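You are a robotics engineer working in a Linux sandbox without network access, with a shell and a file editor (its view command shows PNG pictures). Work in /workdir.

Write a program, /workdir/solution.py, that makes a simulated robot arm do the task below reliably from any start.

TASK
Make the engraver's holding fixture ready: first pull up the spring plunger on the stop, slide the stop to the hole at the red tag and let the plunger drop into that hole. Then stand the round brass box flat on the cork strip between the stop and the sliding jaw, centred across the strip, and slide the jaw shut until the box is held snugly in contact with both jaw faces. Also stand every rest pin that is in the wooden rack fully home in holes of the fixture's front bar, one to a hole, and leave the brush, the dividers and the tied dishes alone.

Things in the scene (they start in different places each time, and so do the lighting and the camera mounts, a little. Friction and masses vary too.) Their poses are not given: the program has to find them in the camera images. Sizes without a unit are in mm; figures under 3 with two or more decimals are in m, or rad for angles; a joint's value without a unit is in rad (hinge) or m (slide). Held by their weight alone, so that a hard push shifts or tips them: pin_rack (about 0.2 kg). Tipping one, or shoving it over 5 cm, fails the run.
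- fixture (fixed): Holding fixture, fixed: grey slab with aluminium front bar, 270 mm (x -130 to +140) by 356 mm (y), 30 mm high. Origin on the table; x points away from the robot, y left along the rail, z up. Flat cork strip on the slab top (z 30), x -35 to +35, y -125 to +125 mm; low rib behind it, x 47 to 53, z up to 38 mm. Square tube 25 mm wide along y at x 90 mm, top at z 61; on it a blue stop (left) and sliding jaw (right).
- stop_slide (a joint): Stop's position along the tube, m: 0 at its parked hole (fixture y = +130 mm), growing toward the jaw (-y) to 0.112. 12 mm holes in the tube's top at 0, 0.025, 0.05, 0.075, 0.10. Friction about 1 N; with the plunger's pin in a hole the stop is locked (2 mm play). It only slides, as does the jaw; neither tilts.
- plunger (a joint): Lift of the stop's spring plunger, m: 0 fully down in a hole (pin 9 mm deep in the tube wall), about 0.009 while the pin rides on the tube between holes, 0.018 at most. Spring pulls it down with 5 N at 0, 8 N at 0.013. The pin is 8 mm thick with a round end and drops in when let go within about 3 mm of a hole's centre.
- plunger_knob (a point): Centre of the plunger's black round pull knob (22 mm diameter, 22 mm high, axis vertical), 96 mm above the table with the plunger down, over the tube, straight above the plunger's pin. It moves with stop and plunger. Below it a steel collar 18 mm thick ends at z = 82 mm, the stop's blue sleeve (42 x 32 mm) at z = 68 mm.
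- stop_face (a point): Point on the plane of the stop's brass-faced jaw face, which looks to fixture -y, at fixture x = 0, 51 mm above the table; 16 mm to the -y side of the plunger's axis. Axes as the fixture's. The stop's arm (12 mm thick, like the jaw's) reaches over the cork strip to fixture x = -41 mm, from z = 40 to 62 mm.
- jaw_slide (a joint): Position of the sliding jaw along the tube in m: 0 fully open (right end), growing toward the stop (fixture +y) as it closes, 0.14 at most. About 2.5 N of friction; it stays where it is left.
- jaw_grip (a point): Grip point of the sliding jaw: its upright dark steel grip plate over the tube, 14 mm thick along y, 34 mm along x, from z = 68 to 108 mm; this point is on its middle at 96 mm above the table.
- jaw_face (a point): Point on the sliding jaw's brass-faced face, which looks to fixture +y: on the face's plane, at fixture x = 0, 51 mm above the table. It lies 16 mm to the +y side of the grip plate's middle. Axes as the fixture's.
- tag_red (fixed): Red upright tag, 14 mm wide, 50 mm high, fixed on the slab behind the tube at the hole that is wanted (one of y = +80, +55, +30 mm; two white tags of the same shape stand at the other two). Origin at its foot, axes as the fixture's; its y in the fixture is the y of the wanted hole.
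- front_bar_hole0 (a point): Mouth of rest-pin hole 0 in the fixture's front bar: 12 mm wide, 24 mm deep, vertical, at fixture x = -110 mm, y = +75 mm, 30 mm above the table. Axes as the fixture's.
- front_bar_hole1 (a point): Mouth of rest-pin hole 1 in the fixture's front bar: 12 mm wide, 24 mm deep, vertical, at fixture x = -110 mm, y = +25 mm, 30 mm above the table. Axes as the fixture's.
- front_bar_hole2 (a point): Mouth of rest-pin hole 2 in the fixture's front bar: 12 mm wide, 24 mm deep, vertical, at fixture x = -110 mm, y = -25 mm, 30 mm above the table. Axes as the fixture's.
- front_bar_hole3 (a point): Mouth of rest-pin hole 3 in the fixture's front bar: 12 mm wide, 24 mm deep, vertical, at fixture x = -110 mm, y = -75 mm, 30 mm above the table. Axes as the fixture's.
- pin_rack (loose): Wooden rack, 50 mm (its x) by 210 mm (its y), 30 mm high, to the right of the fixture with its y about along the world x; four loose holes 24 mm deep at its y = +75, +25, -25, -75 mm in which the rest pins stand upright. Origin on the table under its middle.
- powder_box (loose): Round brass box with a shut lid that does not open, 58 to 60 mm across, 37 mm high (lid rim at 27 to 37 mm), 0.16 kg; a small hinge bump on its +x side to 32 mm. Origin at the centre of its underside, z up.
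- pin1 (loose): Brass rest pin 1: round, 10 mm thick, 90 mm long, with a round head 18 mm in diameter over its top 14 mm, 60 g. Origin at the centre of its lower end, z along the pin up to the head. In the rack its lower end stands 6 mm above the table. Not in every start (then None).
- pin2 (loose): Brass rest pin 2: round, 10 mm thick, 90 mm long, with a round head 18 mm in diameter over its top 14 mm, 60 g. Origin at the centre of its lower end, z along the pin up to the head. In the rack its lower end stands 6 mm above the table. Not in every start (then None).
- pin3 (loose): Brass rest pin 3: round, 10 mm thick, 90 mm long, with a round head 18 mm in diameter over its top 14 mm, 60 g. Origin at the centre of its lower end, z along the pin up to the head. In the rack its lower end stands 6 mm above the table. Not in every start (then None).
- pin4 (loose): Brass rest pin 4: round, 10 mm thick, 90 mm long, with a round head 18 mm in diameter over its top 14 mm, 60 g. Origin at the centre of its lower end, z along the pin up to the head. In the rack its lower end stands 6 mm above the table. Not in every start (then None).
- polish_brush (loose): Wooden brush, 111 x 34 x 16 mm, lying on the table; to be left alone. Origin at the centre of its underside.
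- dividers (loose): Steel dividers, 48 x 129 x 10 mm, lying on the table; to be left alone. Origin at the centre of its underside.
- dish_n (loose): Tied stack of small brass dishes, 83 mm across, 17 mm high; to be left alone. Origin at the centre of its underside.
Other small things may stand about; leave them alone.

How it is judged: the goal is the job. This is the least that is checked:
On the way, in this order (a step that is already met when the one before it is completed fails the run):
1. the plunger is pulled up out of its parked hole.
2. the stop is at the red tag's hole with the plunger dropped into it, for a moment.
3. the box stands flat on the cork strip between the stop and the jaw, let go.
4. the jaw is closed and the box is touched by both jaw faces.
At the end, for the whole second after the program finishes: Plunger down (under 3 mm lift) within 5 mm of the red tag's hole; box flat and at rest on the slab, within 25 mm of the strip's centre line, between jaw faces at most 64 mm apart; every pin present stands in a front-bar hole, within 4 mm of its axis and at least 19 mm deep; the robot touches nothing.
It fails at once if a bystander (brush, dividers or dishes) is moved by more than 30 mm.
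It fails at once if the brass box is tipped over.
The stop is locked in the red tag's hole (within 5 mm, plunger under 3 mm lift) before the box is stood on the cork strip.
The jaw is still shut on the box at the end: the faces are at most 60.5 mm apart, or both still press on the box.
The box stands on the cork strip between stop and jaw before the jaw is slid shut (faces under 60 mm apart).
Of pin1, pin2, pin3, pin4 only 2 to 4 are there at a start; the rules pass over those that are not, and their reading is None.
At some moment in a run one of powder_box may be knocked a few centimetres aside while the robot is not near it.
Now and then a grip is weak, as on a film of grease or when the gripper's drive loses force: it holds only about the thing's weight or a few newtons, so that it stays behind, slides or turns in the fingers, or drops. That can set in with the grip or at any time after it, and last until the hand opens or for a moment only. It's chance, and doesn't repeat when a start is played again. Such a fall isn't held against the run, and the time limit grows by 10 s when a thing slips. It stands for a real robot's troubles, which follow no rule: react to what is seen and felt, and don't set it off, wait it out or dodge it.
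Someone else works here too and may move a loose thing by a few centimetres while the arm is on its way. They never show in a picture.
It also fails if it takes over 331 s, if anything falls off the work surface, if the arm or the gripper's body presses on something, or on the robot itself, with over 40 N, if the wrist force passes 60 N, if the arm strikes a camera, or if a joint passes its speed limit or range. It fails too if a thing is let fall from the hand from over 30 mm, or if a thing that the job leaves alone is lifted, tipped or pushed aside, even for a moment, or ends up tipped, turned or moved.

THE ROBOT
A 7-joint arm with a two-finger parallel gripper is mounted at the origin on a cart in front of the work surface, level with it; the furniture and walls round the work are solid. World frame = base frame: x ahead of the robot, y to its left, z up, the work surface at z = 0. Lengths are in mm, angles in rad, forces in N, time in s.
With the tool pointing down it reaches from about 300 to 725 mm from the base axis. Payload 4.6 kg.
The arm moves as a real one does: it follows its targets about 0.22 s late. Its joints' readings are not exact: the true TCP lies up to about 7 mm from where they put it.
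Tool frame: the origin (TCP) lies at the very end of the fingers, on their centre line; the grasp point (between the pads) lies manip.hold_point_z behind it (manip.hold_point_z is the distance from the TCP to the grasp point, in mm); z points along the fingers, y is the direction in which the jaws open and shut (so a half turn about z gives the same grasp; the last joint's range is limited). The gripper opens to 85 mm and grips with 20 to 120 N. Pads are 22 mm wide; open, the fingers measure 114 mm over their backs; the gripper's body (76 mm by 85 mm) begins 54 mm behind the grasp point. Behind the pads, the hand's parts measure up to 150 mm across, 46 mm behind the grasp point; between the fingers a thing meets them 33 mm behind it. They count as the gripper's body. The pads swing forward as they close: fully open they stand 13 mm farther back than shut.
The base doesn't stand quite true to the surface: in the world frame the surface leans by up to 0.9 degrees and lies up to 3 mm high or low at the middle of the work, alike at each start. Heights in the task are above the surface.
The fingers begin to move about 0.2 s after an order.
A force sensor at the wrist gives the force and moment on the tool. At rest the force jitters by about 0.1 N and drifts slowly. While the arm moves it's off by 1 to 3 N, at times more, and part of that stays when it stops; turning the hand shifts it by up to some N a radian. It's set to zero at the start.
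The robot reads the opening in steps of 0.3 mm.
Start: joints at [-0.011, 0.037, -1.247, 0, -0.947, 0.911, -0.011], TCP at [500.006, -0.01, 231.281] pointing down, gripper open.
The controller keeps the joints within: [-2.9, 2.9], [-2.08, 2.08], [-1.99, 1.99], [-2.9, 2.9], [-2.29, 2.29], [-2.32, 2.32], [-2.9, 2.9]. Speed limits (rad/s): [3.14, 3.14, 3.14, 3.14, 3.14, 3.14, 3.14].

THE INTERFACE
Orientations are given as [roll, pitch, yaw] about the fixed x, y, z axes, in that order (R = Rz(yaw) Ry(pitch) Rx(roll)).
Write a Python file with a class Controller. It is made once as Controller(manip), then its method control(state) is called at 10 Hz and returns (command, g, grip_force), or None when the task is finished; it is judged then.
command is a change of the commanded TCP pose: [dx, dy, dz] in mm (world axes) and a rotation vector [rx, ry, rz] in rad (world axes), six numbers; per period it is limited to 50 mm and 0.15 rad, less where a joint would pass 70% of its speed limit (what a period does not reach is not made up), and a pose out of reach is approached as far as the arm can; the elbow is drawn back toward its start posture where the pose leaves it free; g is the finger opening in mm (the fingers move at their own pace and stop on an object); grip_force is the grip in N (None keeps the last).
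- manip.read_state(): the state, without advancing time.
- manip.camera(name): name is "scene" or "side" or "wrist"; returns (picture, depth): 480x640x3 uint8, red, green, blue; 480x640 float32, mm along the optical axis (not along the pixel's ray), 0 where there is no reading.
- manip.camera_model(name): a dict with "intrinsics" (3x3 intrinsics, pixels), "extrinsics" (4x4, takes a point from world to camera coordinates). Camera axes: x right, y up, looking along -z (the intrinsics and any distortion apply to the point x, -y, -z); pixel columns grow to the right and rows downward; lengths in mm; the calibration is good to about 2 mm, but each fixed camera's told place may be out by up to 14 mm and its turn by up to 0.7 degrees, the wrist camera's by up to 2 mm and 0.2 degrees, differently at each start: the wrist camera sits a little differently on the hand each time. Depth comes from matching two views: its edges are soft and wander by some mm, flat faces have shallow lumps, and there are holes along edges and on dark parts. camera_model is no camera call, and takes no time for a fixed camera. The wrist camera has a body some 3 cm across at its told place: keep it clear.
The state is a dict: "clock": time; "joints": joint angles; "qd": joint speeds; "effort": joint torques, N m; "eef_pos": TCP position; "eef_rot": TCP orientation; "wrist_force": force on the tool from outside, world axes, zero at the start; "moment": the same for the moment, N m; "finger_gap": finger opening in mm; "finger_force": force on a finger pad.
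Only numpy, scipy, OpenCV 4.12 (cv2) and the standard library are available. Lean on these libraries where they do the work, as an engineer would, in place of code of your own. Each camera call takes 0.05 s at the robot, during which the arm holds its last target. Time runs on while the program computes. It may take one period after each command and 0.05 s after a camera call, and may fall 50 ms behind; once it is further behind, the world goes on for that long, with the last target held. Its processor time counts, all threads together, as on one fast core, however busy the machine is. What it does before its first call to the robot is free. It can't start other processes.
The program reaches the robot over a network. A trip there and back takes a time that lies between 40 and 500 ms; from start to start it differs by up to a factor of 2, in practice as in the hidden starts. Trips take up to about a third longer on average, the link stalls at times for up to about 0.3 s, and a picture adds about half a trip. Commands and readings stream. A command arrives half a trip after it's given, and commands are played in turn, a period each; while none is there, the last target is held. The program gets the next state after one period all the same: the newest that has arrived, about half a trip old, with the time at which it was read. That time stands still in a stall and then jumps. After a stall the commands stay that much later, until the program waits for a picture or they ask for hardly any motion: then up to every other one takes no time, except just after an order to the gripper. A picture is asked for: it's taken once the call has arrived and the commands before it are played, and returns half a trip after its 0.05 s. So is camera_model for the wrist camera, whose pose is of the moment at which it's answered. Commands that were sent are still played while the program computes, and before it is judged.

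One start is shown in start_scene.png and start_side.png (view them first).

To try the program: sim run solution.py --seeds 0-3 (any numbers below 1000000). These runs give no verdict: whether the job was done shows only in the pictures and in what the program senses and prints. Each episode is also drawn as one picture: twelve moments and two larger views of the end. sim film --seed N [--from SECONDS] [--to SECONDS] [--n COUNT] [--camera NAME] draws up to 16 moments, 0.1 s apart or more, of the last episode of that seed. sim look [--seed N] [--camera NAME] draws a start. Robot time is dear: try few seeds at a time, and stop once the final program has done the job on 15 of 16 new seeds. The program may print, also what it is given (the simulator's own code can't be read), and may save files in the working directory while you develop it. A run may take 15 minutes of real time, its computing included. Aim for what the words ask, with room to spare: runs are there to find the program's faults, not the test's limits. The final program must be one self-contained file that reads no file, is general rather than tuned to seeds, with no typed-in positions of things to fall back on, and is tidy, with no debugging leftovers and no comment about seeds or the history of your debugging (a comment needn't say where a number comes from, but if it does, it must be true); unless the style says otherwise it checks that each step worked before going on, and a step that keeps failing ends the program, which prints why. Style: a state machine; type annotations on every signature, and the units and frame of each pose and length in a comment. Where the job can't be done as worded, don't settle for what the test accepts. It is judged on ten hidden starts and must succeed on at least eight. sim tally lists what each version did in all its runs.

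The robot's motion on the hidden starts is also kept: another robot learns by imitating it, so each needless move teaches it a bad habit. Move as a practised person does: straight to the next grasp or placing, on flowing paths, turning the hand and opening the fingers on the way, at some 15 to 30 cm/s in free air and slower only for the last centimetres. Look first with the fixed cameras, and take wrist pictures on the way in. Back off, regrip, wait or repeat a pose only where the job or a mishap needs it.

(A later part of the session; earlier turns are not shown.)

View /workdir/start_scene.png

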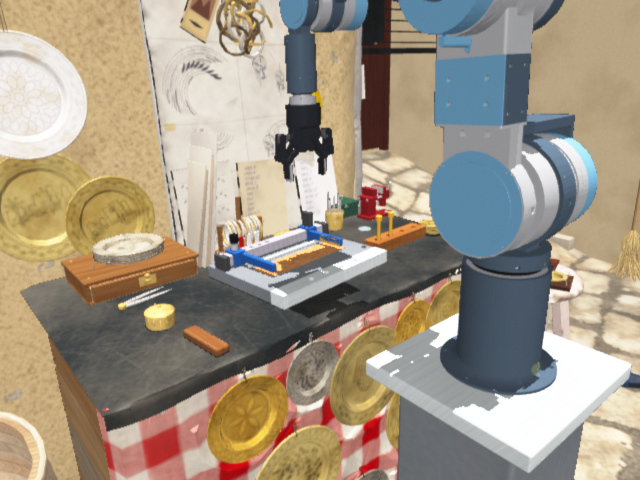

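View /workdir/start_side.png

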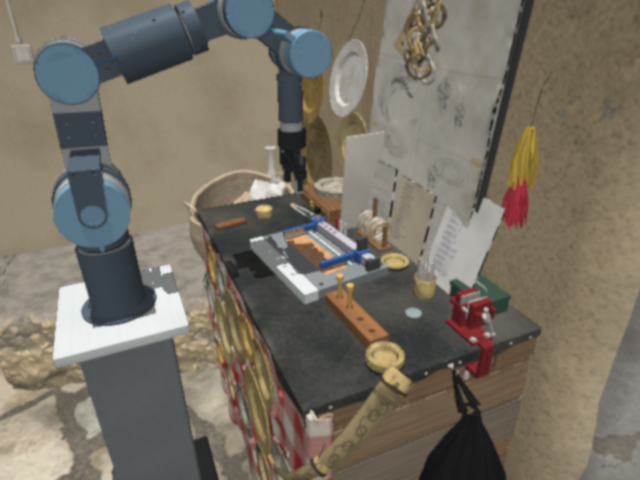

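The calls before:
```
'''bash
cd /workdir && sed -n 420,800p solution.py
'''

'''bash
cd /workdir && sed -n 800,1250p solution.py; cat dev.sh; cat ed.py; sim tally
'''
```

```text
        rim = points[brass & (np.abs(z - base[2] - BOX_TOP + 5) < 9)][:, :2] - base[:2]
        return Box(apply(fixture, base), fixture[:3, :3] @ axis, hinge_yaw(rim))
    return None


def hinge_yaw(lid: Array) -> float:
    """Direction (rad) of the two opposite bumps on a lid, from its points (n, 2; mm, centred)."""
    radius = np.linalg.norm(lid, axis=1)
    near = radius < BOX_RADIUS + 7
    sector = (np.arctan2(lid[near, 1], lid[near, 0]) % (2 * np.pi) * 60 / np.pi).astype(int) % 120
    outline = np.full(120, BOX_RADIUS - 2)
    np.maximum.at(outline, sector, radius[near])
    bumps = gaussian_filter1d(outline, 1, mode="wrap") - gaussian_filter1d(outline, 5, mode="wrap")
    return float((np.argmax(bumps[:60] + bumps[60:]) + 0.5) * np.pi / 60)


def find_heads(view: View, fixture: Pose) -> list[Array]:
    """Centres of the tops (fixture frame, mm) of the pins that stand upright, from left to right."""
    points = view.in_frame(fixture)
    high = view.valid & filled(view.warm) & (np.abs(points[..., 2] - PIN_TOP - 8) < 22)
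    heads = []
    for blob in blobs(high & (points[..., 0] < SLAB_BACK), 120):
        head = points[blob]
        top = np.median(head[head[:, 2] > np.percentile(head[:, 2], 90) - 3, 2])
        centre, misfit = fit_circle(head[head[:, 2] > top - 2.5, :2], HEAD_RADIUS - 0.5)
        if misfit < 2.2:
            heads.append(np.r_[centre, top])
    return sorted(heads, key=lambda head: -head[1])


def sort_heads(heads: Sequence[Array]) -> tuple[set[float], list[Array]]:
    """y of the bar's holes with a pin fully home, and the other heads (all fixture frame, mm)."""
    holes, others = set(), []
    for head in heads:
        y = min(HOLE_YS, key=lambda hole: abs(head[1] - hole))
        if np.hypot(head[0] - HOLE_X, head[1] - y) < 12 and head[2] < PIN_TOP + 3:
            holes.add(y)
        else:
            others.append(head)
    return holes, others


def pin_distance(pin: Pin, points: Array) -> Array:
    """Signed distance (mm) of world points (n, 3; mm) from the pin's surface."""
    along = (points - pin.tip) @ pin.axis
    radial = np.linalg.norm(points - pin.tip - along[:, None] * pin.axis, axis=1)
    shaft = np.maximum(radial - PIN_RADIUS, np.abs(along - PIN_LENGTH / 2) - PIN_LENGTH / 2)
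    head = np.maximum(radial - HEAD_RADIUS,
                      np.abs(along - PIN_LENGTH + HEAD_LENGTH / 2) - HEAD_LENGTH / 2)
    return np.minimum(shaft, head)


def pin_outline(pin: Pin, eye: Array) -> Array:
    """World points (mm) of the shaft's outline, both sides and the tip, as seen from `eye`."""
    side = unit(np.cross(pin.axis, eye - pin.tip))
    front = np.cross(side, pin.axis) * np.sign((eye - pin.tip) @ pin.axis)
    shaft = pin.tip + np.linspace(3, 55, 14)[:, None] * pin.axis
    arc = ring(24)[2:11] @ np.array([side, front])
    return np.vstack([shaft + PIN_RADIUS * side, shaft - PIN_RADIUS * side, pin.tip + PIN_RADIUS * arc])


def fit_pin(view: View, blob: Array) -> Optional[Pin]:
    """The pin that explains a brass patch's depth and outline, if one does."""
    core = view.points[(cv2.erode(blob.astype(np.uint8), np.ones((5, 5))) > 0) & view.measured]
    if len(core) < 60:
        return None
    core = core[::max(1, len(core) // 300)].astype(float)
    centre = core.mean(axis=0)
    axis = np.linalg.svd(core - centre, full_matrices=False)[2][0]
    along = (core - centre) @ axis
    low, high = np.percentile(along, [1, 99])
    if not 60 < high - low < 105:
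        return None
    eye = view.camera[:3, 3]
    grown = cv2.dilate(blob.astype(np.uint8), np.ones((3, 3))) > 0
    shape = (grown & (view.warmth > np.median(view.warmth[blob]) / 2) | filled(blob)
             & (cv2.erode(blob.astype(np.uint8), np.ones((3, 3))) > 0)).astype(np.uint8)
    outside = (cv2.distanceTransform(1 - shape, cv2.DIST_L2, 5)
               - cv2.distanceTransform(shape, cv2.DIST_L2, 5) + shape - 0.5)  # pixels
    pixel = np.linalg.norm(centre - eye) / view.intrinsics[0, 0]  # mm

    def model(p: Array) -> Pin:
        direction = unit(p[3:])
        return Pin(p[:3] - direction * PIN_LENGTH / 2, direction)

    def misfit(p: Array) -> Array:
        pin = model(p)
        outline = np.nan_to_num(view.sample(outside, pin_outline(pin, eye)).astype(float))
        return np.r_[pin_distance(pin, core), 3 * pixel * outline, np.linalg.norm(p[3:]) - PIN_LENGTH]

    middle = centre + axis * (low + high) / 2 + 3 * unit(centre - eye)
    fit = min((least_squares(misfit, np.r_[middle, sign * PIN_LENGTH * axis], loss="soft_l1",
                             f_scale=0.7, diff_step=1e-4, max_nfev=25, ftol=1e-4) for sign in (-1, 1)),
              key=lambda result: result.cost)
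    return model(fit.x) if np.percentile(np.abs(fit.fun[:len(core)]), 80) < 1.6 else None


def held_patch(view: View) -> Optional[Array]:
    """Mask of the brass that is between the pads, with what sticks out of them; None if none is."""
    x, y, z = cv2.split(view.in_frame(view.tool))
    reach = np.hypot(x, z + 10)
    between = view.measured & (np.abs(y) < 13) & (reach < 100)
    near = cv2.dilate(between.astype(np.uint8), np.ones((5, 5))) > 0
    return next((blob for blob in blobs(filled(view.warm & near), 100)
                 if (blob & between & (reach < 32)).sum() > 50), None)


def find_fallen_pin(view: View, fixture: Pose, hue: float) -> Optional[Pin]:
    """A pin of the given hue (see View) that lies or leans anywhere in the picture."""
    x, y, z = cv2.split(view.in_frame(fixture))
    cork = (np.abs(x) < CORK_HALF + 3) & (np.abs(y) < SLAB_HALF) & (z < SLAB_TOP + 2.5)
    brass = view.warm & (np.abs(cv2.medianBlur(view.hue, 3) - hue) < 0.1) & ~cork
    brass &= ~view.measured | (view.valid & (z > -8) & (z < PIN_TOP + 25))
    brass = cv2.morphologyEx(filled(brass).astype(np.uint8), cv2.MORPH_OPEN, np.ones((4, 4)))
    for blob in blobs(brass, 250):
        pin = fit_pin(view, blob)
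        if pin is not None and pin.axis @ fixture[:3, 2] < 0.97:
            return pin
    return None


@dataclass
class PinGrasp:
    """A way to take a fallen pin with the fingertips, the hand coming from beyond its head."""

    slant: float  # rad between the hand and the pin's axis
    roll: float  # rad round the pin's axis, from straight above
    station: float  # mm along the pin from its tip
    flipped: bool = False  # by a half turn of the hand

    @property
    def width(self) -> float:
        """Of the pin where it is gripped, mm."""
        return 2 * (HEAD_RADIUS if self.station > PIN_LENGTH - HEAD_LENGTH else PIN_RADIUS)

    @property
    def room(self) -> float:
        """Height (mm) of the gripped point over what the pin lies on."""
        return float(np.interp(self.station, [0, PIN_LENGTH - HEAD_LENGTH], [PIN_RADIUS, HEAD_RADIUS]))

    def pose(self, pin: Pin, up: Array) -> Pose:
        """Of the tool in the world frame, mm."""
        below = turn(self.roll * pin.axis) @ unit(pin.axis * (pin.axis @ up) - up)
        z = np.sin(self.slant) * below - np.cos(self.slant) * pin.axis
        x = (np.cos(self.slant) * below + np.sin(self.slant) * pin.axis) * (1 if self.flipped else -1)
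        y = np.cross(z, x)
        sideways = 6.0 * (x @ up)  # mm: puts the pin near the pads' lower corners
        corner = (PAD_HALF - abs(sideways)) * abs(x @ up) + (self.width / 2 + 7) * abs(y @ up)
        depth = (self.room - 1.5 - corner) / max(-z @ up, 0.3)
        return make_pose(np.c_[x, y, z], pin.tip + self.station * pin.axis + sideways * x + depth * z)


def choose_pin_grasp(view: View, pin: Pin, up: Array) -> Optional[PinGrasp]:
    """The best grasp with free room: slanting if possible, so that the pin can be stood up."""
    points = view.points[::2, ::2][view.valid[::2, ::2]]
    points = points[np.linalg.norm(points - pin.tip, axis=1) < 320]
    points = points[pin_distance(pin, points) > 4]
    outward = unit(pin.tip * [1, 1, 0])  # from the robot's base
    head, rolls = PIN_LENGTH - HEAD_LENGTH / 2, np.radians([0.0, 12.0, -12.0])
    slanting = [PinGrasp(slant, roll, head) for roll in rolls for slant in np.radians([15.0, 32.0, 48.0, 58.0])]
    square = [PinGrasp(np.pi / 2, roll, station, flipped) for roll in rolls
              for station in (55.0, head, 35.0, 15.0) for flipped in (False, True)]
    for grasp in slanting + square:
        pose = grasp.pose(pin, up)
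        yaw = split_turn(pose[:3, :3])[2] - np.arctan2(outward[1], outward[0])
        if -pose[:3, 2] @ up < np.cos(np.radians(48.0)) or abs(pose[:3, 2] @ outward) > 0.42 or abs(yaw) > 2.3:
            continue  # too near the arm's limits
        floor = (pin.tip + grasp.station * pin.axis) @ up - grasp.room
        if count_hits(points[points @ up > floor + 3], pose, grasp.width + PIN_CLEARANCE) <= 8:
            return grasp
    return None


def count_hits(points: Array, grasp: Pose, gap: float) -> int:
    """How many world points (n, 3; mm) the hand sweeps on its way in to `grasp`, `gap` mm open."""
    x, y, z = unapply(grasp, points).T  # tool frame, mm
    tip = -13.0 * (gap / FULL_GAP) ** 2  # z of the fingertips, which draw back as they open
    fingers = ((np.abs(x) < PAD_HALF + 2) & (np.abs(y) > gap / 2 - 2) & (z < tip + 1)
               & (np.abs(y) < gap / 2 + FINGER_THICKNESS + 2))
    links = (np.abs(x) < 23) & (np.abs(y) < 62 + gap / 5) & (z < -42)
    body = (np.hypot(x, y) < 48) & (z < -68)
    camera = (np.hypot(x - 74, y - 19) < 28) & (z < -115)
    return int((fingers | links | body | camera).sum())


# --------------------------------------------------------------------------------------- motion

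def round_corners(points: Array, speeds: Sequence[float], bend: float) -> tuple[Array, Array]:
    """Closely spaced points (mm) and top speeds (mm/s) of a polyline with corners cut `bend` mm."""
    legs = np.diff(points, axis=0)
    lengths = np.linalg.norm(legs, axis=1)
    cuts = np.r_[0, np.minimum(bend, np.minimum(lengths[:-1], lengths[1:]) / 2), 0]
    t = np.linspace(0, 1, 60, endpoint=False)[:, None]
    path, limit = [], []
    for k, leg in enumerate(legs):
        start, end = points[k] + unit(leg) * cuts[k], points[k + 1] - unit(leg) * cuts[k + 1]
        path.append(start + t * (end - start))
        limit.append(np.full(len(t), speeds[k]))
        if k + 1 < len(legs):
            after = points[k + 1] + unit(legs[k + 1]) * cuts[k + 1]
            path.append((1 - t) ** 2 * end + 2 * t * (1 - t) * points[k + 1] + t ** 2 * after)
            corner = np.linalg.norm(unit(legs[k + 1]) - unit(leg))
            through = np.sqrt(2 * ACCELERATION * max(cuts[k + 1], 1.0) / max(corner, 1e-3))
            limit.append(np.minimum(np.repeat(speeds[k:k + 2], len(t) // 2), through))
    return np.vstack(path + [points[-1:]]), np.r_[np.concatenate(limit), 0.0]


def plan_path(start: Pose, legs: Sequence[Leg], rot: Array, lead: Array, bend: float,
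              turning: tuple[float, float]) -> list[Pose]:
    """Tool poses (world, mm), one a period, that take the point `lead` (tool, mm) along the legs.

    The hand turns to `rot` over the share `turning` of the way, never through the half turn.
    """
    corners = np.array([apply(start, lead)] + [point for point, _ in legs])
    path, speed = round_corners(corners, [top for _, top in legs], bend)
    steps = np.linalg.norm(np.diff(path, axis=0), axis=1) + 1e-6
    share = np.clip((np.r_[0, np.cumsum(steps)] / steps.sum() - turning[0]) / np.ptp(turning), 0, 1)
    share = share * share * (3 - 2 * share)
    first, last = split_turn(start[:3, :3]), split_turn(rot)
    turns = np.diff(share) * np.linalg.norm(last - first) * TURN_LENGTH
    effort = np.maximum(steps, turns)
    speed[:-1] = np.minimum(speed[:-1] * effort / steps, FREE_SPEED)
    speed[0] = 0.0
    for k in range(len(effort)):
        speed[k + 1] = min(speed[k + 1], np.sqrt(speed[k] ** 2 + 2 * ACCELERATION * effort[k]))
    for k in reversed(range(len(effort))):
        speed[k] = min(speed[k], np.sqrt(speed[k + 1] ** 2 + 2 * ACCELERATION * effort[k]))
    times = np.r_[0, np.cumsum(2 * effort / (speed[:-1] + speed[1:]))]
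    poses = []
    for time in np.linspace(0, times[-1], int(times[-1] / PERIOD) + 2)[1:]:
        turned = join_turn(first + (last - first) * np.interp(time, times, share))
        point = np.array([np.interp(time, times, column) for column in path.T])
        poses.append(make_pose(turned, point - turned @ lead))
    return poses


class Arm:
    """Moves, grips and looks. Its generators yield one command a period."""

    def __init__(self, manip: Any) -> None:
        self.manip = manip
        self.state: dict[str, Any] = manip.read_state()
        self.target = tool_pose(self.state)  # commanded tool pose, world, mm
        self.gap, self.grip_force = FULL_GAP, 30.0  # ordered opening (mm) and grip (N)
        self.bias = np.zeros(3)  # wrist force when last free and at rest, world, N
        model = manip.camera_model("wrist")
        self.intrinsics = model["intrinsics"]
        self.mount = np.linalg.inv(model["extrinsics"] @ self.target)  # camera pose, tool, mm

    @property
    def position(self) -> Array:
        """Commanded TCP position, world, mm."""
        return self.target[:3, 3]

    @property
    def force(self) -> Array:
        """Force on the tool from outside, world, N."""
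        return self.state["wrist_force"] - self.bias

    def empty(self) -> bool:
        """Whether the gripping fingers have closed as far as ordered, so hold nothing."""
        return self.state["finger_gap"] < self.gap + 2.5

    def step(self, pose: Pose) -> Array:
        """The command that makes `pose` (world, mm) the target."""
        change = Rotation.from_matrix(pose[:3, :3] @ self.target[:3, :3].T).as_rotvec()
        command = np.r_[pose[:3, 3] - self.position, change]
        self.target = pose
        return command

    def move(self, legs: Sequence[Leg], rot: Optional[Array] = None, *, lead: Array = np.zeros(3),
             bend: float = 30.0, turning: tuple[float, float] = (0.0, 1.0),
             guard: Optional[Guard] = None, until: Optional[Guard] = None) -> Generator[Array, None, bool]:
        """Follow a path (see plan_path); False if `guard` made it halt or `until` ended it early."""
        rot = self.target[:3, :3] if rot is None else rot
        for pose in plan_path(self.target, legs, rot, lead, bend, turning):
            if guard is not None and guard():
                yield from self.halt()
                return False
            if until is not None and until():
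                return False
            yield self.step(pose)
        return True

    def halt(self) -> Iterator[Array]:
        """Take the target back to where the hand was last seen to be, and come to rest there."""
        back = make_pose(self.target[:3, :3], self.state["eef_pos"])
        while (way := np.linalg.norm(back[:3, 3] - self.position)) > 25:
            yield self.step(make_pose(back[:3, :3], self.position + (back[:3, 3] - self.position) * 25 / way))
        yield self.step(back)
        for _ in range(3):
            yield np.zeros(6)

    def settle(self, within: float, guard: Optional[Guard] = None) -> Generator[Array, None, bool]:
        """Wait until the hand has caught up to `within` mm or stopped; False if the guard fired."""
        for waited in range(12):
            if guard is not None and guard():
                yield from self.halt()
                return False
            lag = np.linalg.inv(self.target) @ tool_pose(self.state)
            behind = np.linalg.norm(apply(lag, -100 * UP) + 100 * UP) + np.linalg.norm(lag[:3, 3])
            if behind / 2 < within or (waited > 3 and np.abs(self.state["qd"]).max() < 0.006):
                break
            yield np.zeros(6)
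        return True

    def grip(self, width: float, force: float) -> Generator[Array, None, bool]:
        """Close the fingers with `force` N; True if they hold something about `width` mm wide."""
        before = last = self.state
        self.gap, self.grip_force = max(width - 14, 0.0), force
        for _ in range(20):
            yield np.zeros(6)
            gap = self.state["finger_gap"]
            if gap > before["finger_gap"] - 1:
                self.bias = self.state["wrist_force"]
            still = self.state["clock"] > last["clock"] + 0.05 and abs(gap - last["finger_gap"]) < 0.5
            if gap < before["finger_gap"] - 2 and (still or self.state["finger_force"] > 0.7 * force):
                break
            last = self.state
        return -8 < self.state["finger_gap"] - width < 7

    def release(self, gap: float) -> Iterator[Array]:
        """Open the fingers to `gap` mm and wait until they have let go."""
        free = min(self.state["finger_gap"] + 3, gap - 2)
        self.gap = gap
        for _ in range(15):
            yield np.zeros(6)
            if self.state["finger_gap"] > free:
                break

    def look(self) -> View:
        """Take a wrist picture; the hand may still be slowing down."""
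        before = self.manip.read_state()
        rgb, depth = self.manip.camera("wrist")
        self.state = self.manip.read_state()
        early, late = tool_pose(before), tool_pose(self.state)
        back = min(PICTURE_AGE / max(self.state["clock"] - before["clock"], 1e-3), 1.0)
        change = Rotation.from_matrix(early[:3, :3] @ late[:3, :3].T).as_rotvec()
        tool = make_pose(turn(back * change) @ late[:3, :3], late[:3, 3] + back * (early - late)[:3, 3])
        self.bias = self.state["wrist_force"]
        if np.abs(self.state["qd"]).max() < 0.006 and np.linalg.norm(late[:3, 3] - self.position) > 3:
            self.target = late  # the controller has cut a command short
        return View(rgb, depth, self.intrinsics, tool @ self.mount, tool)

    def look_from(self, camera: str) -> View:
        """Take a picture with a fixed camera."""
        model = self.manip.camera_model(camera)
        return View(*self.manip.camera(camera), model["intrinsics"], np.linalg.inv(model["extrinsics"]))


# -------------------------------------------------------------------------------- state machine

class State(Enum):
    SURVEY = auto()
    CHECK_STOP = auto()
    SLIDE_STOP = auto()
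    PICK_BOX = auto()
    PLACE_BOX = auto()
    CHECK_BOX = auto()
    OPEN_JAW = auto()
    CLOSE_JAW = auto()
    PICK_PIN = auto()
    CARRY_PIN = auto()
    INSERT_PIN = auto()
    RECOVER_PIN = auto()
    PICK_FALLEN_PIN = auto()
    LAY_PIN = auto()
    CHECK_ALL = auto()
    DONE = auto()


Step = Generator[Array, None, State]  # yields commands, returns the next state


class Controller:
    """One method per state; each does its step, checks it and names the next state."""

    def __init__(self, manip: Any) -> None:
        self.arm = Arm(manip)
        self.hold = manip.hold_point_z  # mm from the TCP back to the grasp point
        self.fixture = np.eye(4)  # pose, world, mm, as of the last wrist picture
```

```text
        self.fixture = np.eye(4)  # pose, world, mm, as of the last wrist picture
        self.rail = np.eye(4)  # the same, as seen with the hand leaning over the rail
        self.knob = np.zeros(3)  # top of the knob, fixture frame, mm
        self.hole_y: Optional[float] = None  # the red tag's hole, fixture frame, mm
        self.jaw_y = 0.0  # the jaw's face, fixture frame, mm
        self.shut_gap = 0.0  # mm between the faces up to which the box counts as clamped
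        self.box: Optional[Array] = None  # centre of the box's underside when last seen, world, mm
        self.rack: list[Array] = []  # tops of the pins left in the rack, world, mm
        self.pin_count = FEWEST_PINS  # pins known to exist
        self.filled: set[float] = set()  # y (fixture frame, mm) of the bar's holes that hold a pin
        self.held = Pin(np.zeros(3), -UP)  # the pin in the hand, tool frame, mm
        self.fallen: Optional[tuple[Pin, PinGrasp]] = None  # a fallen pin and how to take it
        self.pin_hue = 0.65  # of the pins' brass (see View); measured anew at each pick
        self.trouble = ""  # what last went wrong
        self.commands = self.run()

    def control(self, state: dict[str, Any]) -> Optional[tuple[Array, float, float]]:
        self.arm.state = state
        command = next(self.commands, None)
        return None if command is None else (command, self.arm.gap, self.arm.grip_force)

    def run(self) -> Iterator[Array]:
        """Go from state to state until the job is done or a step has been tried too often."""
        state, tries = State.SURVEY, Counter()
        try:
            while state is not State.DONE:
                tries[state, len(self.filled)] += 1
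                if tries[state, len(self.filled)] > MAX_TRIES:
                    raise StepFailed(f"it keeps failing: {self.trouble}")
                state = yield from getattr(self, state.name.lower())()
            print(f"Done: stop locked, box clamped, {len(self.filled)} pins home.")
        except StepFailed as reason:
            print(f"Gave up in {state.name}: {reason}")

    # Helpers

    def mishap(self, what: str) -> None:
        """Report something that went wrong and is about to be put right."""
        self.trouble = what
        print(f"{self.arm.state['clock']:.1f} s: {what}")

    def at(self, x: float, y: float, z: float) -> Array:
        """World point (mm) of a point in the fixture frame (mm)."""
        return apply(self.fixture, vec(x, y, z))

    def height(self, point: Array) -> float:
        """Of a world point (mm) above the table, mm."""
        return float(unapply(self.fixture, point)[2])

    def raised(self, point: Array, height: float) -> Array:
        """The world point (mm) moved up or down to `height` (mm)."""
        x, y, _ = unapply(self.fixture, point)
        return self.at(x, y, height)

    def hand(self, yaw: float = 0.0, lean: float = 0.0) -> Array:
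        """World orientation of the hand at `yaw` to the fixture, leaning toward the robot (rad)."""
        return self.fixture[:3, :3] @ join_turn(vec(0.0, -lean, yaw))

    def look(self, within: float) -> Generator[Array, None, View]:
        """Take a wrist picture once the hand is `within` mm of its target; find the fixture in it."""
        yield from self.arm.settle(within)
        view = self.arm.look()
        self.fixture = refine_fixture(view, self.fixture)
        return view

    def look_at_load(self, within: float) -> Generator[Array, None, Optional[tuple[View, Array]]]:
        """As look, with the mask of the thing in the fingers; None if it is gone."""
        if self.arm.empty():
            return None
        view = yield from self.look(within)
        patch = held_patch(view)
        return None if self.arm.empty() or patch is None else (view, patch)

    def lands(self, limit: float) -> Guard:
        """Guard: the hand, or what it holds, is pushed up with over `limit` N."""
        return lambda: self.arm.force[2] > limit

    def way_out(self, height: float) -> list[Leg]:
        """Legs that draw the open fingers back off a thing and up to `height` (mm)."""
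        tool = self.arm.target  # world, mm
        if self.height(tool[:3, 3]) > height - 10:
            return []
        back = tool[:3, 3] - 25 * tool[:3, 2]  # world, mm
        return [(back, FREE_SPEED), (self.raised(back, max(height, self.height(back))), FREE_SPEED)]

    def rail_point(self, y: float, lift: float = 0.0) -> Array:
        """TCP position (world, mm) with the pads at the knob or the plate, `lift` mm higher.

        y: place along the rail, fixture frame, mm.
        """
        overlap = 13.0  # mm by which the fingertips reach past the grip point
        grip = apply(self.rail, vec(RAIL_X, y, GRIP_HEIGHT + lift))  # world, mm
        return grip + overlap * self.hand(lean=RAIL_LEAN)[:, 2]

    @property
    def stop_y(self) -> float:
        """y of the stop's face once it is set, fixture frame, mm."""
        return self.hole_y - FACE_OFFSET

    # The stop

    def survey(self) -> Step:
        """Find everything from the start pose, true up the wrist camera, and set off for the knob."""
        arm = self.arm
        scene, side, wrist = arm.look_from("scene"), arm.look_from("side"), arm.look()
        arm.mount[:3, 3] -= mount_error(wrist, arm.state["finger_gap"])
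        wrist = View(wrist.rgb, wrist.depth, wrist.intrinsics, wrist.tool @ arm.mount, wrist.tool)
        self.rail = self.fixture = refine_fixture(wrist, find_fixture(wrist))
        _, self.jaw_y = find_faces(wrist, self.fixture, PARKED_Y - FACE_OFFSET)
        if self.jaw_y is None:
            raise StepFailed("the wrist camera does not show the sliding jaw")
        self.box = first_found(spot_box(view, self.fixture) for view in (scene, side))
        pin = first_found(spot_rack_pin(view, self.fixture) for view in (side, scene))
        self.rack = [] if pin is None else [pin]
        arm.gap = KNOB_GAP
        yield from arm.move([(self.rail_point(PARKED_Y, 55), FREE_SPEED)], self.hand(lean=RAIL_LEAN))
        yield from arm.settle(3.0)
        return State.CHECK_STOP

    def check_stop(self) -> Step:
        """From above the knob: is the plunger down in the red tag's hole?"""
        view = yield from self.look(20.0)
        self.hole_y = self.hole_y or find_red_tag(view, self.fixture)
        knob = find_knob(view, self.fixture)  # fixture frame, mm
        if knob is None or self.hole_y is None:
            self.mishap("the knob or the red tag is not seen")
            aside = vec(-5, -8, 8)  # world, mm: for another view
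            yield from self.arm.move([(self.arm.position + aside, NEAR_SPEED)])
            yield from self.arm.settle(3.0)
            return State.CHECK_STOP
        self.knob, self.rail = knob, self.fixture
        if abs(knob[1] - self.hole_y) < 5 and knob[2] < KNOB_TOP + 3:
            return State.PICK_BOX
        self.trouble = "the plunger is not down in the red tag's hole"
        return State.SLIDE_STOP

    def slide_stop(self) -> Step:
        """Grip the knob, pull it up, slide the stop to the red tag and let the plunger drop."""
        arm = self.arm
        y, lift = self.knob[1], self.knob[2] - KNOB_TOP  # fixture frame, mm
        pulled = 14.0  # mm of plunger lift: clear of the tube, short of the plunger's end

        def slipped() -> bool:
            """The spring no longer pulls on the hand, or the stop is caught in a hole (forces in N)."""
            return arm.force[2] > -4.8 or abs(arm.force @ self.rail[:3, 1]) > 8

        legs = [(self.rail_point(y, lift + 28), NEAR_SPEED), (self.rail_point(y, lift), 70.0)]
        if not (yield from arm.move(legs, self.hand(lean=RAIL_LEAN), guard=self.lands(12))):
            self.mishap("the fingers met something on the way to the knob")
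        elif not (yield from arm.grip(2 * KNOB_RADIUS, 30.0)):
            self.mishap("the fingers missed the knob")
        else:
            yield from arm.move([(self.rail_point(y, pulled), 50.0)], guard=lambda: arm.force[2] < -25)
            yield from arm.settle(2.5)
            gently = np.clip(self.hole_y - y, -10, 10)  # mm along y: until the stop is seen to be free
            legs = [(self.rail_point(y + gently, pulled), 20.0), (self.rail_point(self.hole_y, pulled), 38.0)]
            if not ((yield from arm.move(legs, guard=slipped)) and (yield from arm.settle(2.0, slipped))):
                self.mishap("the knob slipped in the fingers")
        yield from arm.release(KNOB_GAP)
        yield from arm.move([(self.raised(arm.position, KNOB_TOP + 33), FREE_SPEED)])
        return State.CHECK_STOP

    # The box

    def pick_box(self) -> Step:
        """Look at the box on the way in, then grip it clear of its hinge and its neighbours."""
        arm = self.arm
        arm.gap = FULL_GAP
        if self.box is None:
            self.box = yield from self.search_box()
        rot, up = self.hand(np.radians(70.0)), self.fixture[:3, 2]
        overlook = self.box + 125 * up - 55 * rot[:, 0]  # world, mm: puts the camera above the box
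        yield from arm.move([(overlook, FREE_SPEED)], rot)
        view = yield from self.look(25.0)
        box = find_box(view, self.fixture, self.box, 170.0)
        if box is None:
            self.mishap("the box is not where it was last seen")
            self.box = None
            return State.PICK_BOX
        self.box, rot = box.base, self.box_grasp(view, box)
        yield from arm.move([(self.box + (BOX_TOP + 21) * up, FREE_SPEED)], rot, turning=(0.0, 0.9))
        yield from arm.settle(12.0)
        box = find_box(arm.look(), self.fixture, self.box, 80.0)
        if box is None or np.linalg.norm(box.base - self.box) > 10:
            self.mishap("the box has been moved")
            self.box = self.box if box is None else box.base
            return State.PICK_BOX
        self.box = box.base
        legs = [(self.box + (BOX_TOP + 3) * up, NEAR_SPEED), (self.box + BOX_GRIP * up, 80.0)]
        if not (yield from arm.move(legs, guard=self.lands(10))):
            self.mishap("the fingers met something on the way to the box")
        elif (yield from arm.grip(2 * BOX_RADIUS, 30.0)):
            return State.PLACE_BOX
        else:
            self.mishap("the fingers missed the box")
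        yield from arm.release(FULL_GAP)
        yield from arm.move([(self.box + 2 * BOX_TOP * up, NEAR_SPEED)])
        return State.PICK_BOX

    def search_box(self) -> Generator[Array, None, Array]:
        """Sweep the table from high up; the centre of the box's underside (world, mm)."""
        for point in (self.arm.position, self.at(0, 0, 0), self.at(0, 2 * SLAB_HALF, 0)):
            yield from self.arm.move([(self.raised(point, 240), FREE_SPEED)], self.hand())
            view = yield from self.look(10.0)
            box = find_box(view, self.fixture, point, 300.0)
            if box is not None:
                return box.base
        raise StepFailed("the box is nowhere to be seen with its lid up")

    def box_grasp(self, view: View, box: Box) -> Array:
        """Hand orientation (world) with free room that keeps hinge and clasp off pads and jaws."""
        points = view.points[::3, ::3][view.valid[::3, ::3]]  # world, mm
        distance = np.linalg.norm((points - box.base)[:, :2], axis=1)  # mm
        points = points[(distance > BOX_RADIUS + 5) & (distance < 120)]

        def cost(yaw: float) -> float:
            from_pads = abs((box.hinge_yaw - yaw) % np.pi - np.pi / 2)  # rad
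            grasp = make_pose(self.hand(yaw), box.base + BOX_GRIP * self.fixture[:3, 2])  # world, mm
            hits = sum(count_hits(points, grasp, gap) for gap in (FULL_GAP, 2 * BOX_RADIUS))
            return hits / 5 + 0.3 * abs(yaw - np.radians(75.0)) + 4 * abs(from_pads - np.radians(38.0))

        return self.hand(min(np.radians(np.arange(-10.0, 156.0, 5.0)), key=cost))

    def place_box(self) -> Step:
        """Carry the box over the stop's arm and stand it on the cork, against the stop's face."""
        arm, rot = self.arm, self.hand(np.pi / 2)
        base = unapply(arm.target, self.box)  # the box's underside, tool frame, mm
        legs = [(self.raised(self.box, ARM_TOP + 24), FREE_SPEED),
                (self.at(0, self.stop_y - BOX_RADIUS - 6, ARM_TOP + 16), FREE_SPEED)]
        yield from arm.move(legs, rot, lead=base, bend=45.0, turning=(0.15, 0.95), until=arm.empty)
        sight = yield from self.look_at_load(4.0)
        if sight is None:
            self.mishap("the box slipped out of the fingers")
            self.box = self.raised(arm.state["eef_pos"], 0.0)
            return State.PICK_BOX
        view, _ = sight
        box = find_box(view, self.fixture, apply(view.tool, base), 25.0)
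        if box is not None:
            base, askew = unapply(view.tool, box.base), swing(box.axis, self.fixture[:3, 2])
            if 0.06 < np.linalg.norm(askew) < 0.5:
                rot = turn(askew) @ rot
        y = (find_faces(view, self.fixture, self.stop_y)[0] or self.stop_y) - BOX_RADIUS  # fixture, mm
        legs = [(self.at(0, y - 5, ARM_TOP), NEAR_SPEED), (self.at(0, y - 4, SLAB_TOP + 5), 80.0),
                (self.at(0, y - 0.5, SLAB_TOP + 0.7), 20.0)]
        yield from arm.move(legs, rot, lead=base, bend=8.0, turning=(0.0, 0.6),
                            guard=lambda: arm.force[2] > 12 or arm.empty())
        self.box = apply(arm.target, base)
        if self.height(self.box) > SLAB_TOP + 15 and not arm.empty():
            self.mishap("the box met something on its way down")
            return State.PLACE_BOX
        yield from arm.release(BOX_GAP)
        yield from arm.move([(self.raised(arm.position, KNOB_TOP + 15), FREE_SPEED)])
        return State.CHECK_BOX

    def check_box(self) -> Step:
        """From above the cork: does the box stand as it should, and is the jaw shut on it?"""
        view = yield from self.look(25.0)
        return self.judge_box(view)

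    def judge_box(self, view: View) -> State:
        """What the picture says is still to be done for the box; PICK_PIN if it is clamped."""
        box = find_box(view, self.fixture, self.box, 120.0)
        stop, jaw = find_faces(view, self.fixture, self.stop_y)  # y, fixture frame, mm
        stop, self.jaw_y = stop or self.stop_y, self.jaw_y if jaw is None else jaw
        self.box = self.box if box is None else box.base
        x, y, z = unapply(self.fixture, self.box)  # fixture frame, mm
        flat = box is not None and box.axis @ self.fixture[:3, 2] > np.cos(0.07) and abs(z - SLAB_TOP) < 3
        if not (flat and abs(x) < 8 and stop - BOX_RADIUS - 15 < y < stop):
            self.mishap("the box does not stand flat on the middle of the cork by the stop")
            return State.OPEN_JAW if self.jaw_y > stop - 2 * BOX_RADIUS - 25 else State.PICK_BOX
        if stop - self.jaw_y > self.shut_gap:
            self.trouble = "the jaw does not shut on the box"
            return State.CLOSE_JAW
        self.shut_gap = min(self.shut_gap, stop - self.jaw_y + 0.8)
        return State.PICK_PIN

    # The jaw

    def pushing_jaw(self, face_y: float, way: float) -> Array:
        """TCP position (world, mm) that has the jaw's face at face_y (fixture frame, mm).

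        way: +1 when a pad pushes the plate toward the stop, -1 when it pushes it away.
        """
        return self.rail_point(face_y - FACE_OFFSET + way * JAW_PLAY)

    def straddle_jaw(self) -> Generator[Array, None, bool]:
        """Bring the fingers down on both sides of the grip plate; a grip would strain the rail."""
        arm, y = self.arm, self.jaw_y - FACE_OFFSET  # y of the plate, fixture frame, mm
        arm.gap, arm.grip_force = PLATE_THICKNESS + 2 * JAW_PLAY, 60.0
        legs = [(self.rail_point(y, 50), FREE_SPEED), (self.rail_point(y, 22), NEAR_SPEED),
                (self.rail_point(y), 70.0)]
        if (yield from arm.move(legs, self.hand(lean=RAIL_LEAN), bend=20.0, turning=(0.0, 0.75),
                                guard=self.lands(12))):
            arm.bias = arm.state["wrist_force"]
            return True
        self.mishap("the fingers met something on the way to the jaw")
        return False

    def leave_jaw(self, way: float) -> Iterator[Array]:
        """Ease off the plate, pushed along `way` * y, and rise to where the camera sees the box."""
        off = self.arm.position + self.rail[:3, :3] @ vec(0, -way * JAW_PLAY, 2)  # world, mm
        legs = [(off, NEAR_SPEED), (self.raised(off, KNOB_TOP + 28), FREE_SPEED),
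                (self.at(-15, self.stop_y - 45, KNOB_TOP + 33), FREE_SPEED)]
        yield from self.arm.move(legs, self.hand(), bend=22.0, turning=(0.35, 1.0))

    def close_jaw(self) -> Step:
        """Slide the jaw up to the box, then creep on until the box is felt against the stop."""
        arm, along = self.arm, self.rail[:3, 1]

        def snug() -> bool:
            """The jaw pushes back with more (N) than sliding it and the box takes."""
            return arm.force @ along < -9

        if (yield from self.straddle_jaw()):
            # y of the jaw's face (fixture frame, mm) at the first touch and with the box clamped
            touch = unapply(self.fixture, self.box)[1] - BOX_RADIUS
            shut = self.stop_y - 2 * BOX_RADIUS
            legs = [(self.pushing_jaw(touch - 1, 1), 100.0), (self.pushing_jaw(shut + 13, 1), 10.0)]
            if (yield from arm.move(legs, bend=0.0, until=snug)):
                yield from arm.settle(1.0)
            self.jaw_y = unapply(self.rail, arm.state["eef_pos"])[1] + FACE_OFFSET - JAW_PLAY
            if snug():
                self.shut_gap = WIDEST_BOX
                if (arm.position - arm.state["eef_pos"]) @ along > 15:  # mm: met at speed
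                    yield from arm.halt()
            else:
                self.mishap("the jaw met no resistance")
        yield from self.leave_jaw(1)
        return State.CHECK_BOX

    def open_jaw(self) -> Step:
        """Make room to place the box again."""
        arm = self.arm
        if (yield from self.straddle_jaw()):
            yield from arm.move([(self.pushing_jaw(JAW_OPEN_Y, -1), 100.0)],
                                guard=lambda: arm.force @ self.rail[:3, 1] > 12)
            self.jaw_y, self.shut_gap = JAW_OPEN_Y, 0.0
        yield from self.leave_jaw(-1)
        return State.CHECK_BOX

    # The pins

    def note_pins(self, view: View) -> list[Array]:
        """Note the pins seen at home in the bar; the tops (world, mm) of the other standing ones."""
        holes, others = sort_heads(find_heads(view, self.fixture))
        self.filled |= holes
        return [apply(self.fixture, head) for head in others]

    def pick_pin(self) -> Step:
        """Look at the rack on the way in and grip the head of the pin nearest the fixture."""
        arm, up = self.arm, self.fixture[:3, 2]
        if not self.rack:
            return State.CHECK_ALL
        arm.gap = PIN_GAP
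        legs = self.way_out(PIN_TOP + 36) + [(self.rack[0] + 34 * up, FREE_SPEED)]
        yield from arm.move(legs, self.hand(), bend=22.0, turning=(0.15, 1.0))
        yield from arm.settle(6.0)
        view = arm.look()
        self.rack = [top for top in self.note_pins(view) if np.linalg.norm(top - self.rack[0]) < RACK_LENGTH]
        if not self.rack:
            self.mishap("no pin stands where one was last seen")
            return State.CHECK_ALL
        self.pin_count = max(self.pin_count, min(len(self.filled) + len(self.rack), len(HOLE_YS)))
        top = self.rack[0]  # world, mm
        self.pin_hue = float(np.nanmedian(view.sample(view.hue, top + np.c_[5 * ring(12), np.zeros(12)])))
        if np.linalg.norm((top - arm.position)[:2]) > 45:  # mm: too far aside to be seen well
            return State.PICK_PIN
        depth = self.hold + HEAD_LENGTH / 2  # mm from the pin's top down to the TCP
        legs = [(top + 12 * up, NEAR_SPEED), (top - depth * up, 80.0)]
        if not (yield from arm.move(legs, bend=10.0, guard=self.lands(8))):
            self.mishap("the fingers met something on the way to the pin")
        elif (yield from arm.grip(2 * HEAD_RADIUS, 22.0)):
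            self.held, self.rack = Pin((PIN_LENGTH - depth) * UP, -UP), self.rack[1:]
            return State.CARRY_PIN
        else:
            self.mishap("the fingers missed the pin")
        yield from arm.release(PIN_GAP)
        return State.PICK_PIN

    def next_hole(self) -> float:
        """y (fixture frame, mm) of the hole to fill: from the left, so that no pin is in the way."""
        free = [y for y in HOLE_YS if y not in self.filled]
        if not free:
            raise StepFailed("the bar has no free hole")
        return next((y for y in free if all(y < other for other in self.filled)), free[0])

    def upright(self) -> Array:
        """Hand orientation (world) that stands the held pin upright, any slant to the free side."""
        rot, up = self.arm.target[:3, :3], self.fixture[:3, 2]
        rot = turn(swing(rot @ self.held.axis, up)) @ rot
        x, y, z = -rot[:, 2] @ self.fixture[:3, :3]  # toward the wrist, fixture frame
        return rot if z > 0.94 else turn((SLANT_SIDE - np.arctan2(y, x)) * up) @ rot

    def carry_pin(self) -> Step:
        """Lift the pin and bring its tip over the bar's next hole; high if it must turn or pass pins."""
        arm, y = self.arm, self.next_hole()
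        tip = apply(arm.target, self.held.tip)  # world, mm
        if self.held.axis[2] < -0.99 and all(y < other for other in self.filled):
            legs = [(self.raised(tip, max(SLAB_TOP + 40, self.height(tip) + 40)), CAREFUL_SPEED),
                    (self.at(HOLE_X + 8, y - 70, SLAB_TOP + 26), FREE_SPEED)]
        else:
            legs = [(self.raised(tip, PIN_TOP + 25), CAREFUL_SPEED),
                    (self.at(HOLE_X, y, PIN_TOP + 25), CAREFUL_SPEED)]
        legs.append((self.at(HOLE_X, y, SLAB_TOP + PIN_HOVER), legs[-1][1]))
        yield from arm.move(legs, self.upright(), lead=self.held.tip, bend=24.0, turning=(0.25, 0.75),
                            until=arm.empty)
        return State.INSERT_PIN

    def insert_pin(self) -> Step:
        """Line the pin up with the hole, both seen in one picture, and lower it home by feel."""
        arm, y = self.arm, self.next_hole()
        sight = yield from self.look_at_load(2.0)
        if sight is None:
            self.mishap("the pin slipped out of the fingers")
            return State.RECOVER_PIN
        view, patch = sight
        pin = fit_pin(view, patch)
        if pin is not None:
            self.held = Pin(unapply(view.tool, pin.tip), pin.axis @ view.tool[:3, :3])
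        rot = self.upright()
        hover = self.at(HOLE_X, y, SLAB_TOP + PIN_HOVER)  # of the tip, world, mm
        askew = Rotation.from_matrix(rot @ view.tool[:3, :3].T).magnitude()  # rad
        if askew > 0.08 or np.linalg.norm(apply(view.tool, self.held.tip) - hover) > 12:
            self.mishap("the pin has shifted in the fingers")
        else:
            # (mm of the tip above the hole's mouth, mm/s): slowest where it could meet the rim
            stages = ((7.0, 60.0), (1.5, 30.0), (-6.5, 11.0), (1.5 - HOLE_DEPTH, 50.0))
            legs = [(self.at(HOLE_X, y, SLAB_TOP + z), speed) for z, speed in stages]
            if (yield from arm.move(legs, rot, lead=self.held.tip, bend=3.0, turning=(0.0, 0.25),
                                    guard=lambda: arm.force[2] > 5 or arm.empty())):
                yield from arm.release(PIN_GAP)
                self.filled.add(y)
                return State.PICK_PIN
            self.mishap("the pin did not go down its hole")
        yield from arm.move([(hover, NEAR_SPEED)], rot, lead=self.held.tip, until=arm.empty)
        return State.INSERT_PIN

    def recover_pin(self) -> Step:
        """Find out from above where a lost pin is: in the rack, in a hole, or lying about."""
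        arm, pin = self.arm, None
        arm.gap = PIN_GAP
        x, y, _ = unapply(self.fixture, arm.state["eef_pos"])
        # TCP (x, y; fixture frame, mm): where it was lost, then a sweep over the fixture and its right
        for x, y in ((max(x - 30, HOLE_X), y), (HOLE_X, -240), (10, -240), (10, 60), (HOLE_X, 60)):
            legs = self.way_out(PIN_TOP + 36) + [(self.at(x, y, 190), FREE_SPEED)]
            yield from arm.move(legs, self.hand(), turning=(0.3, 1.0))
            view = yield from self.look(5.0)
            self.rack = max(self.note_pins(view), self.rack, key=len)
            if len(self.filled) + len(self.rack) >= self.pin_count:
                return State.PICK_PIN
            pin = find_fallen_pin(view, self.fixture, self.pin_hue)
cat solution.py devhead.py $2 > dev.py; sim run dev.py --seeds $1
import re
s=open('/workdir/solution.py').read()
def rep(a,b,n=1):
    global s
    assert s.count(a)>=1,a
    assert n==0 or s.count(a)==n,(a,s.count(a))
    s=s.replace(a,b)
def between(a,b,new):
    global s
    i=s.index(a);j=s.index(b,i+1) if b else len(s)
    s=s[:i]+new+s[j:]
def save(): open('/workdir/solution.py','w').write(s)
version 1, probe.py: 6 runs, on seeds 0-5; peak wrist force 0 N, highest fall 0 mm, largest shift of a thing to be left alone 0 mm
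version 2, ex.py: 1 runs, on seeds 0; peak wrist force 16 N, highest fall 0 mm, largest shift of a thing to be left alone 0 mm
version 3, dev.py: 2 runs, on seeds 0-1; peak wrist force 30 N, highest fall 33 mm, largest shift of a thing to be left alone 0 mm
version 4, dev.py: 4 runs, on seeds 0-3; peak wrist force 31 N, highest fall 1 mm, largest shift of a thing to be left alone 0 mm
version 5, dev.py: 4 runs, on seeds 4-7; peak wrist force 39 N, highest fall 24 mm, largest shift of a thing to be left alone 0 mm
version 6, dev.py: 4 runs, on seeds 8-11; peak wrist force 39 N, highest fall 65 mm, largest shift of a thing to be left alone 0 mm
version 7, dev.py: 4 runs, on seeds 12-15; peak wrist force 44 N, highest fall 29 mm, largest shift of a thing to be left alone 0 mm
version 8, dev.py: 4 runs, on seeds 16-19; peak wrist force 22 N, highest fall 2 mm, largest shift of a thing to be left alone 0 mm
The program as it stands hasn't run.
```

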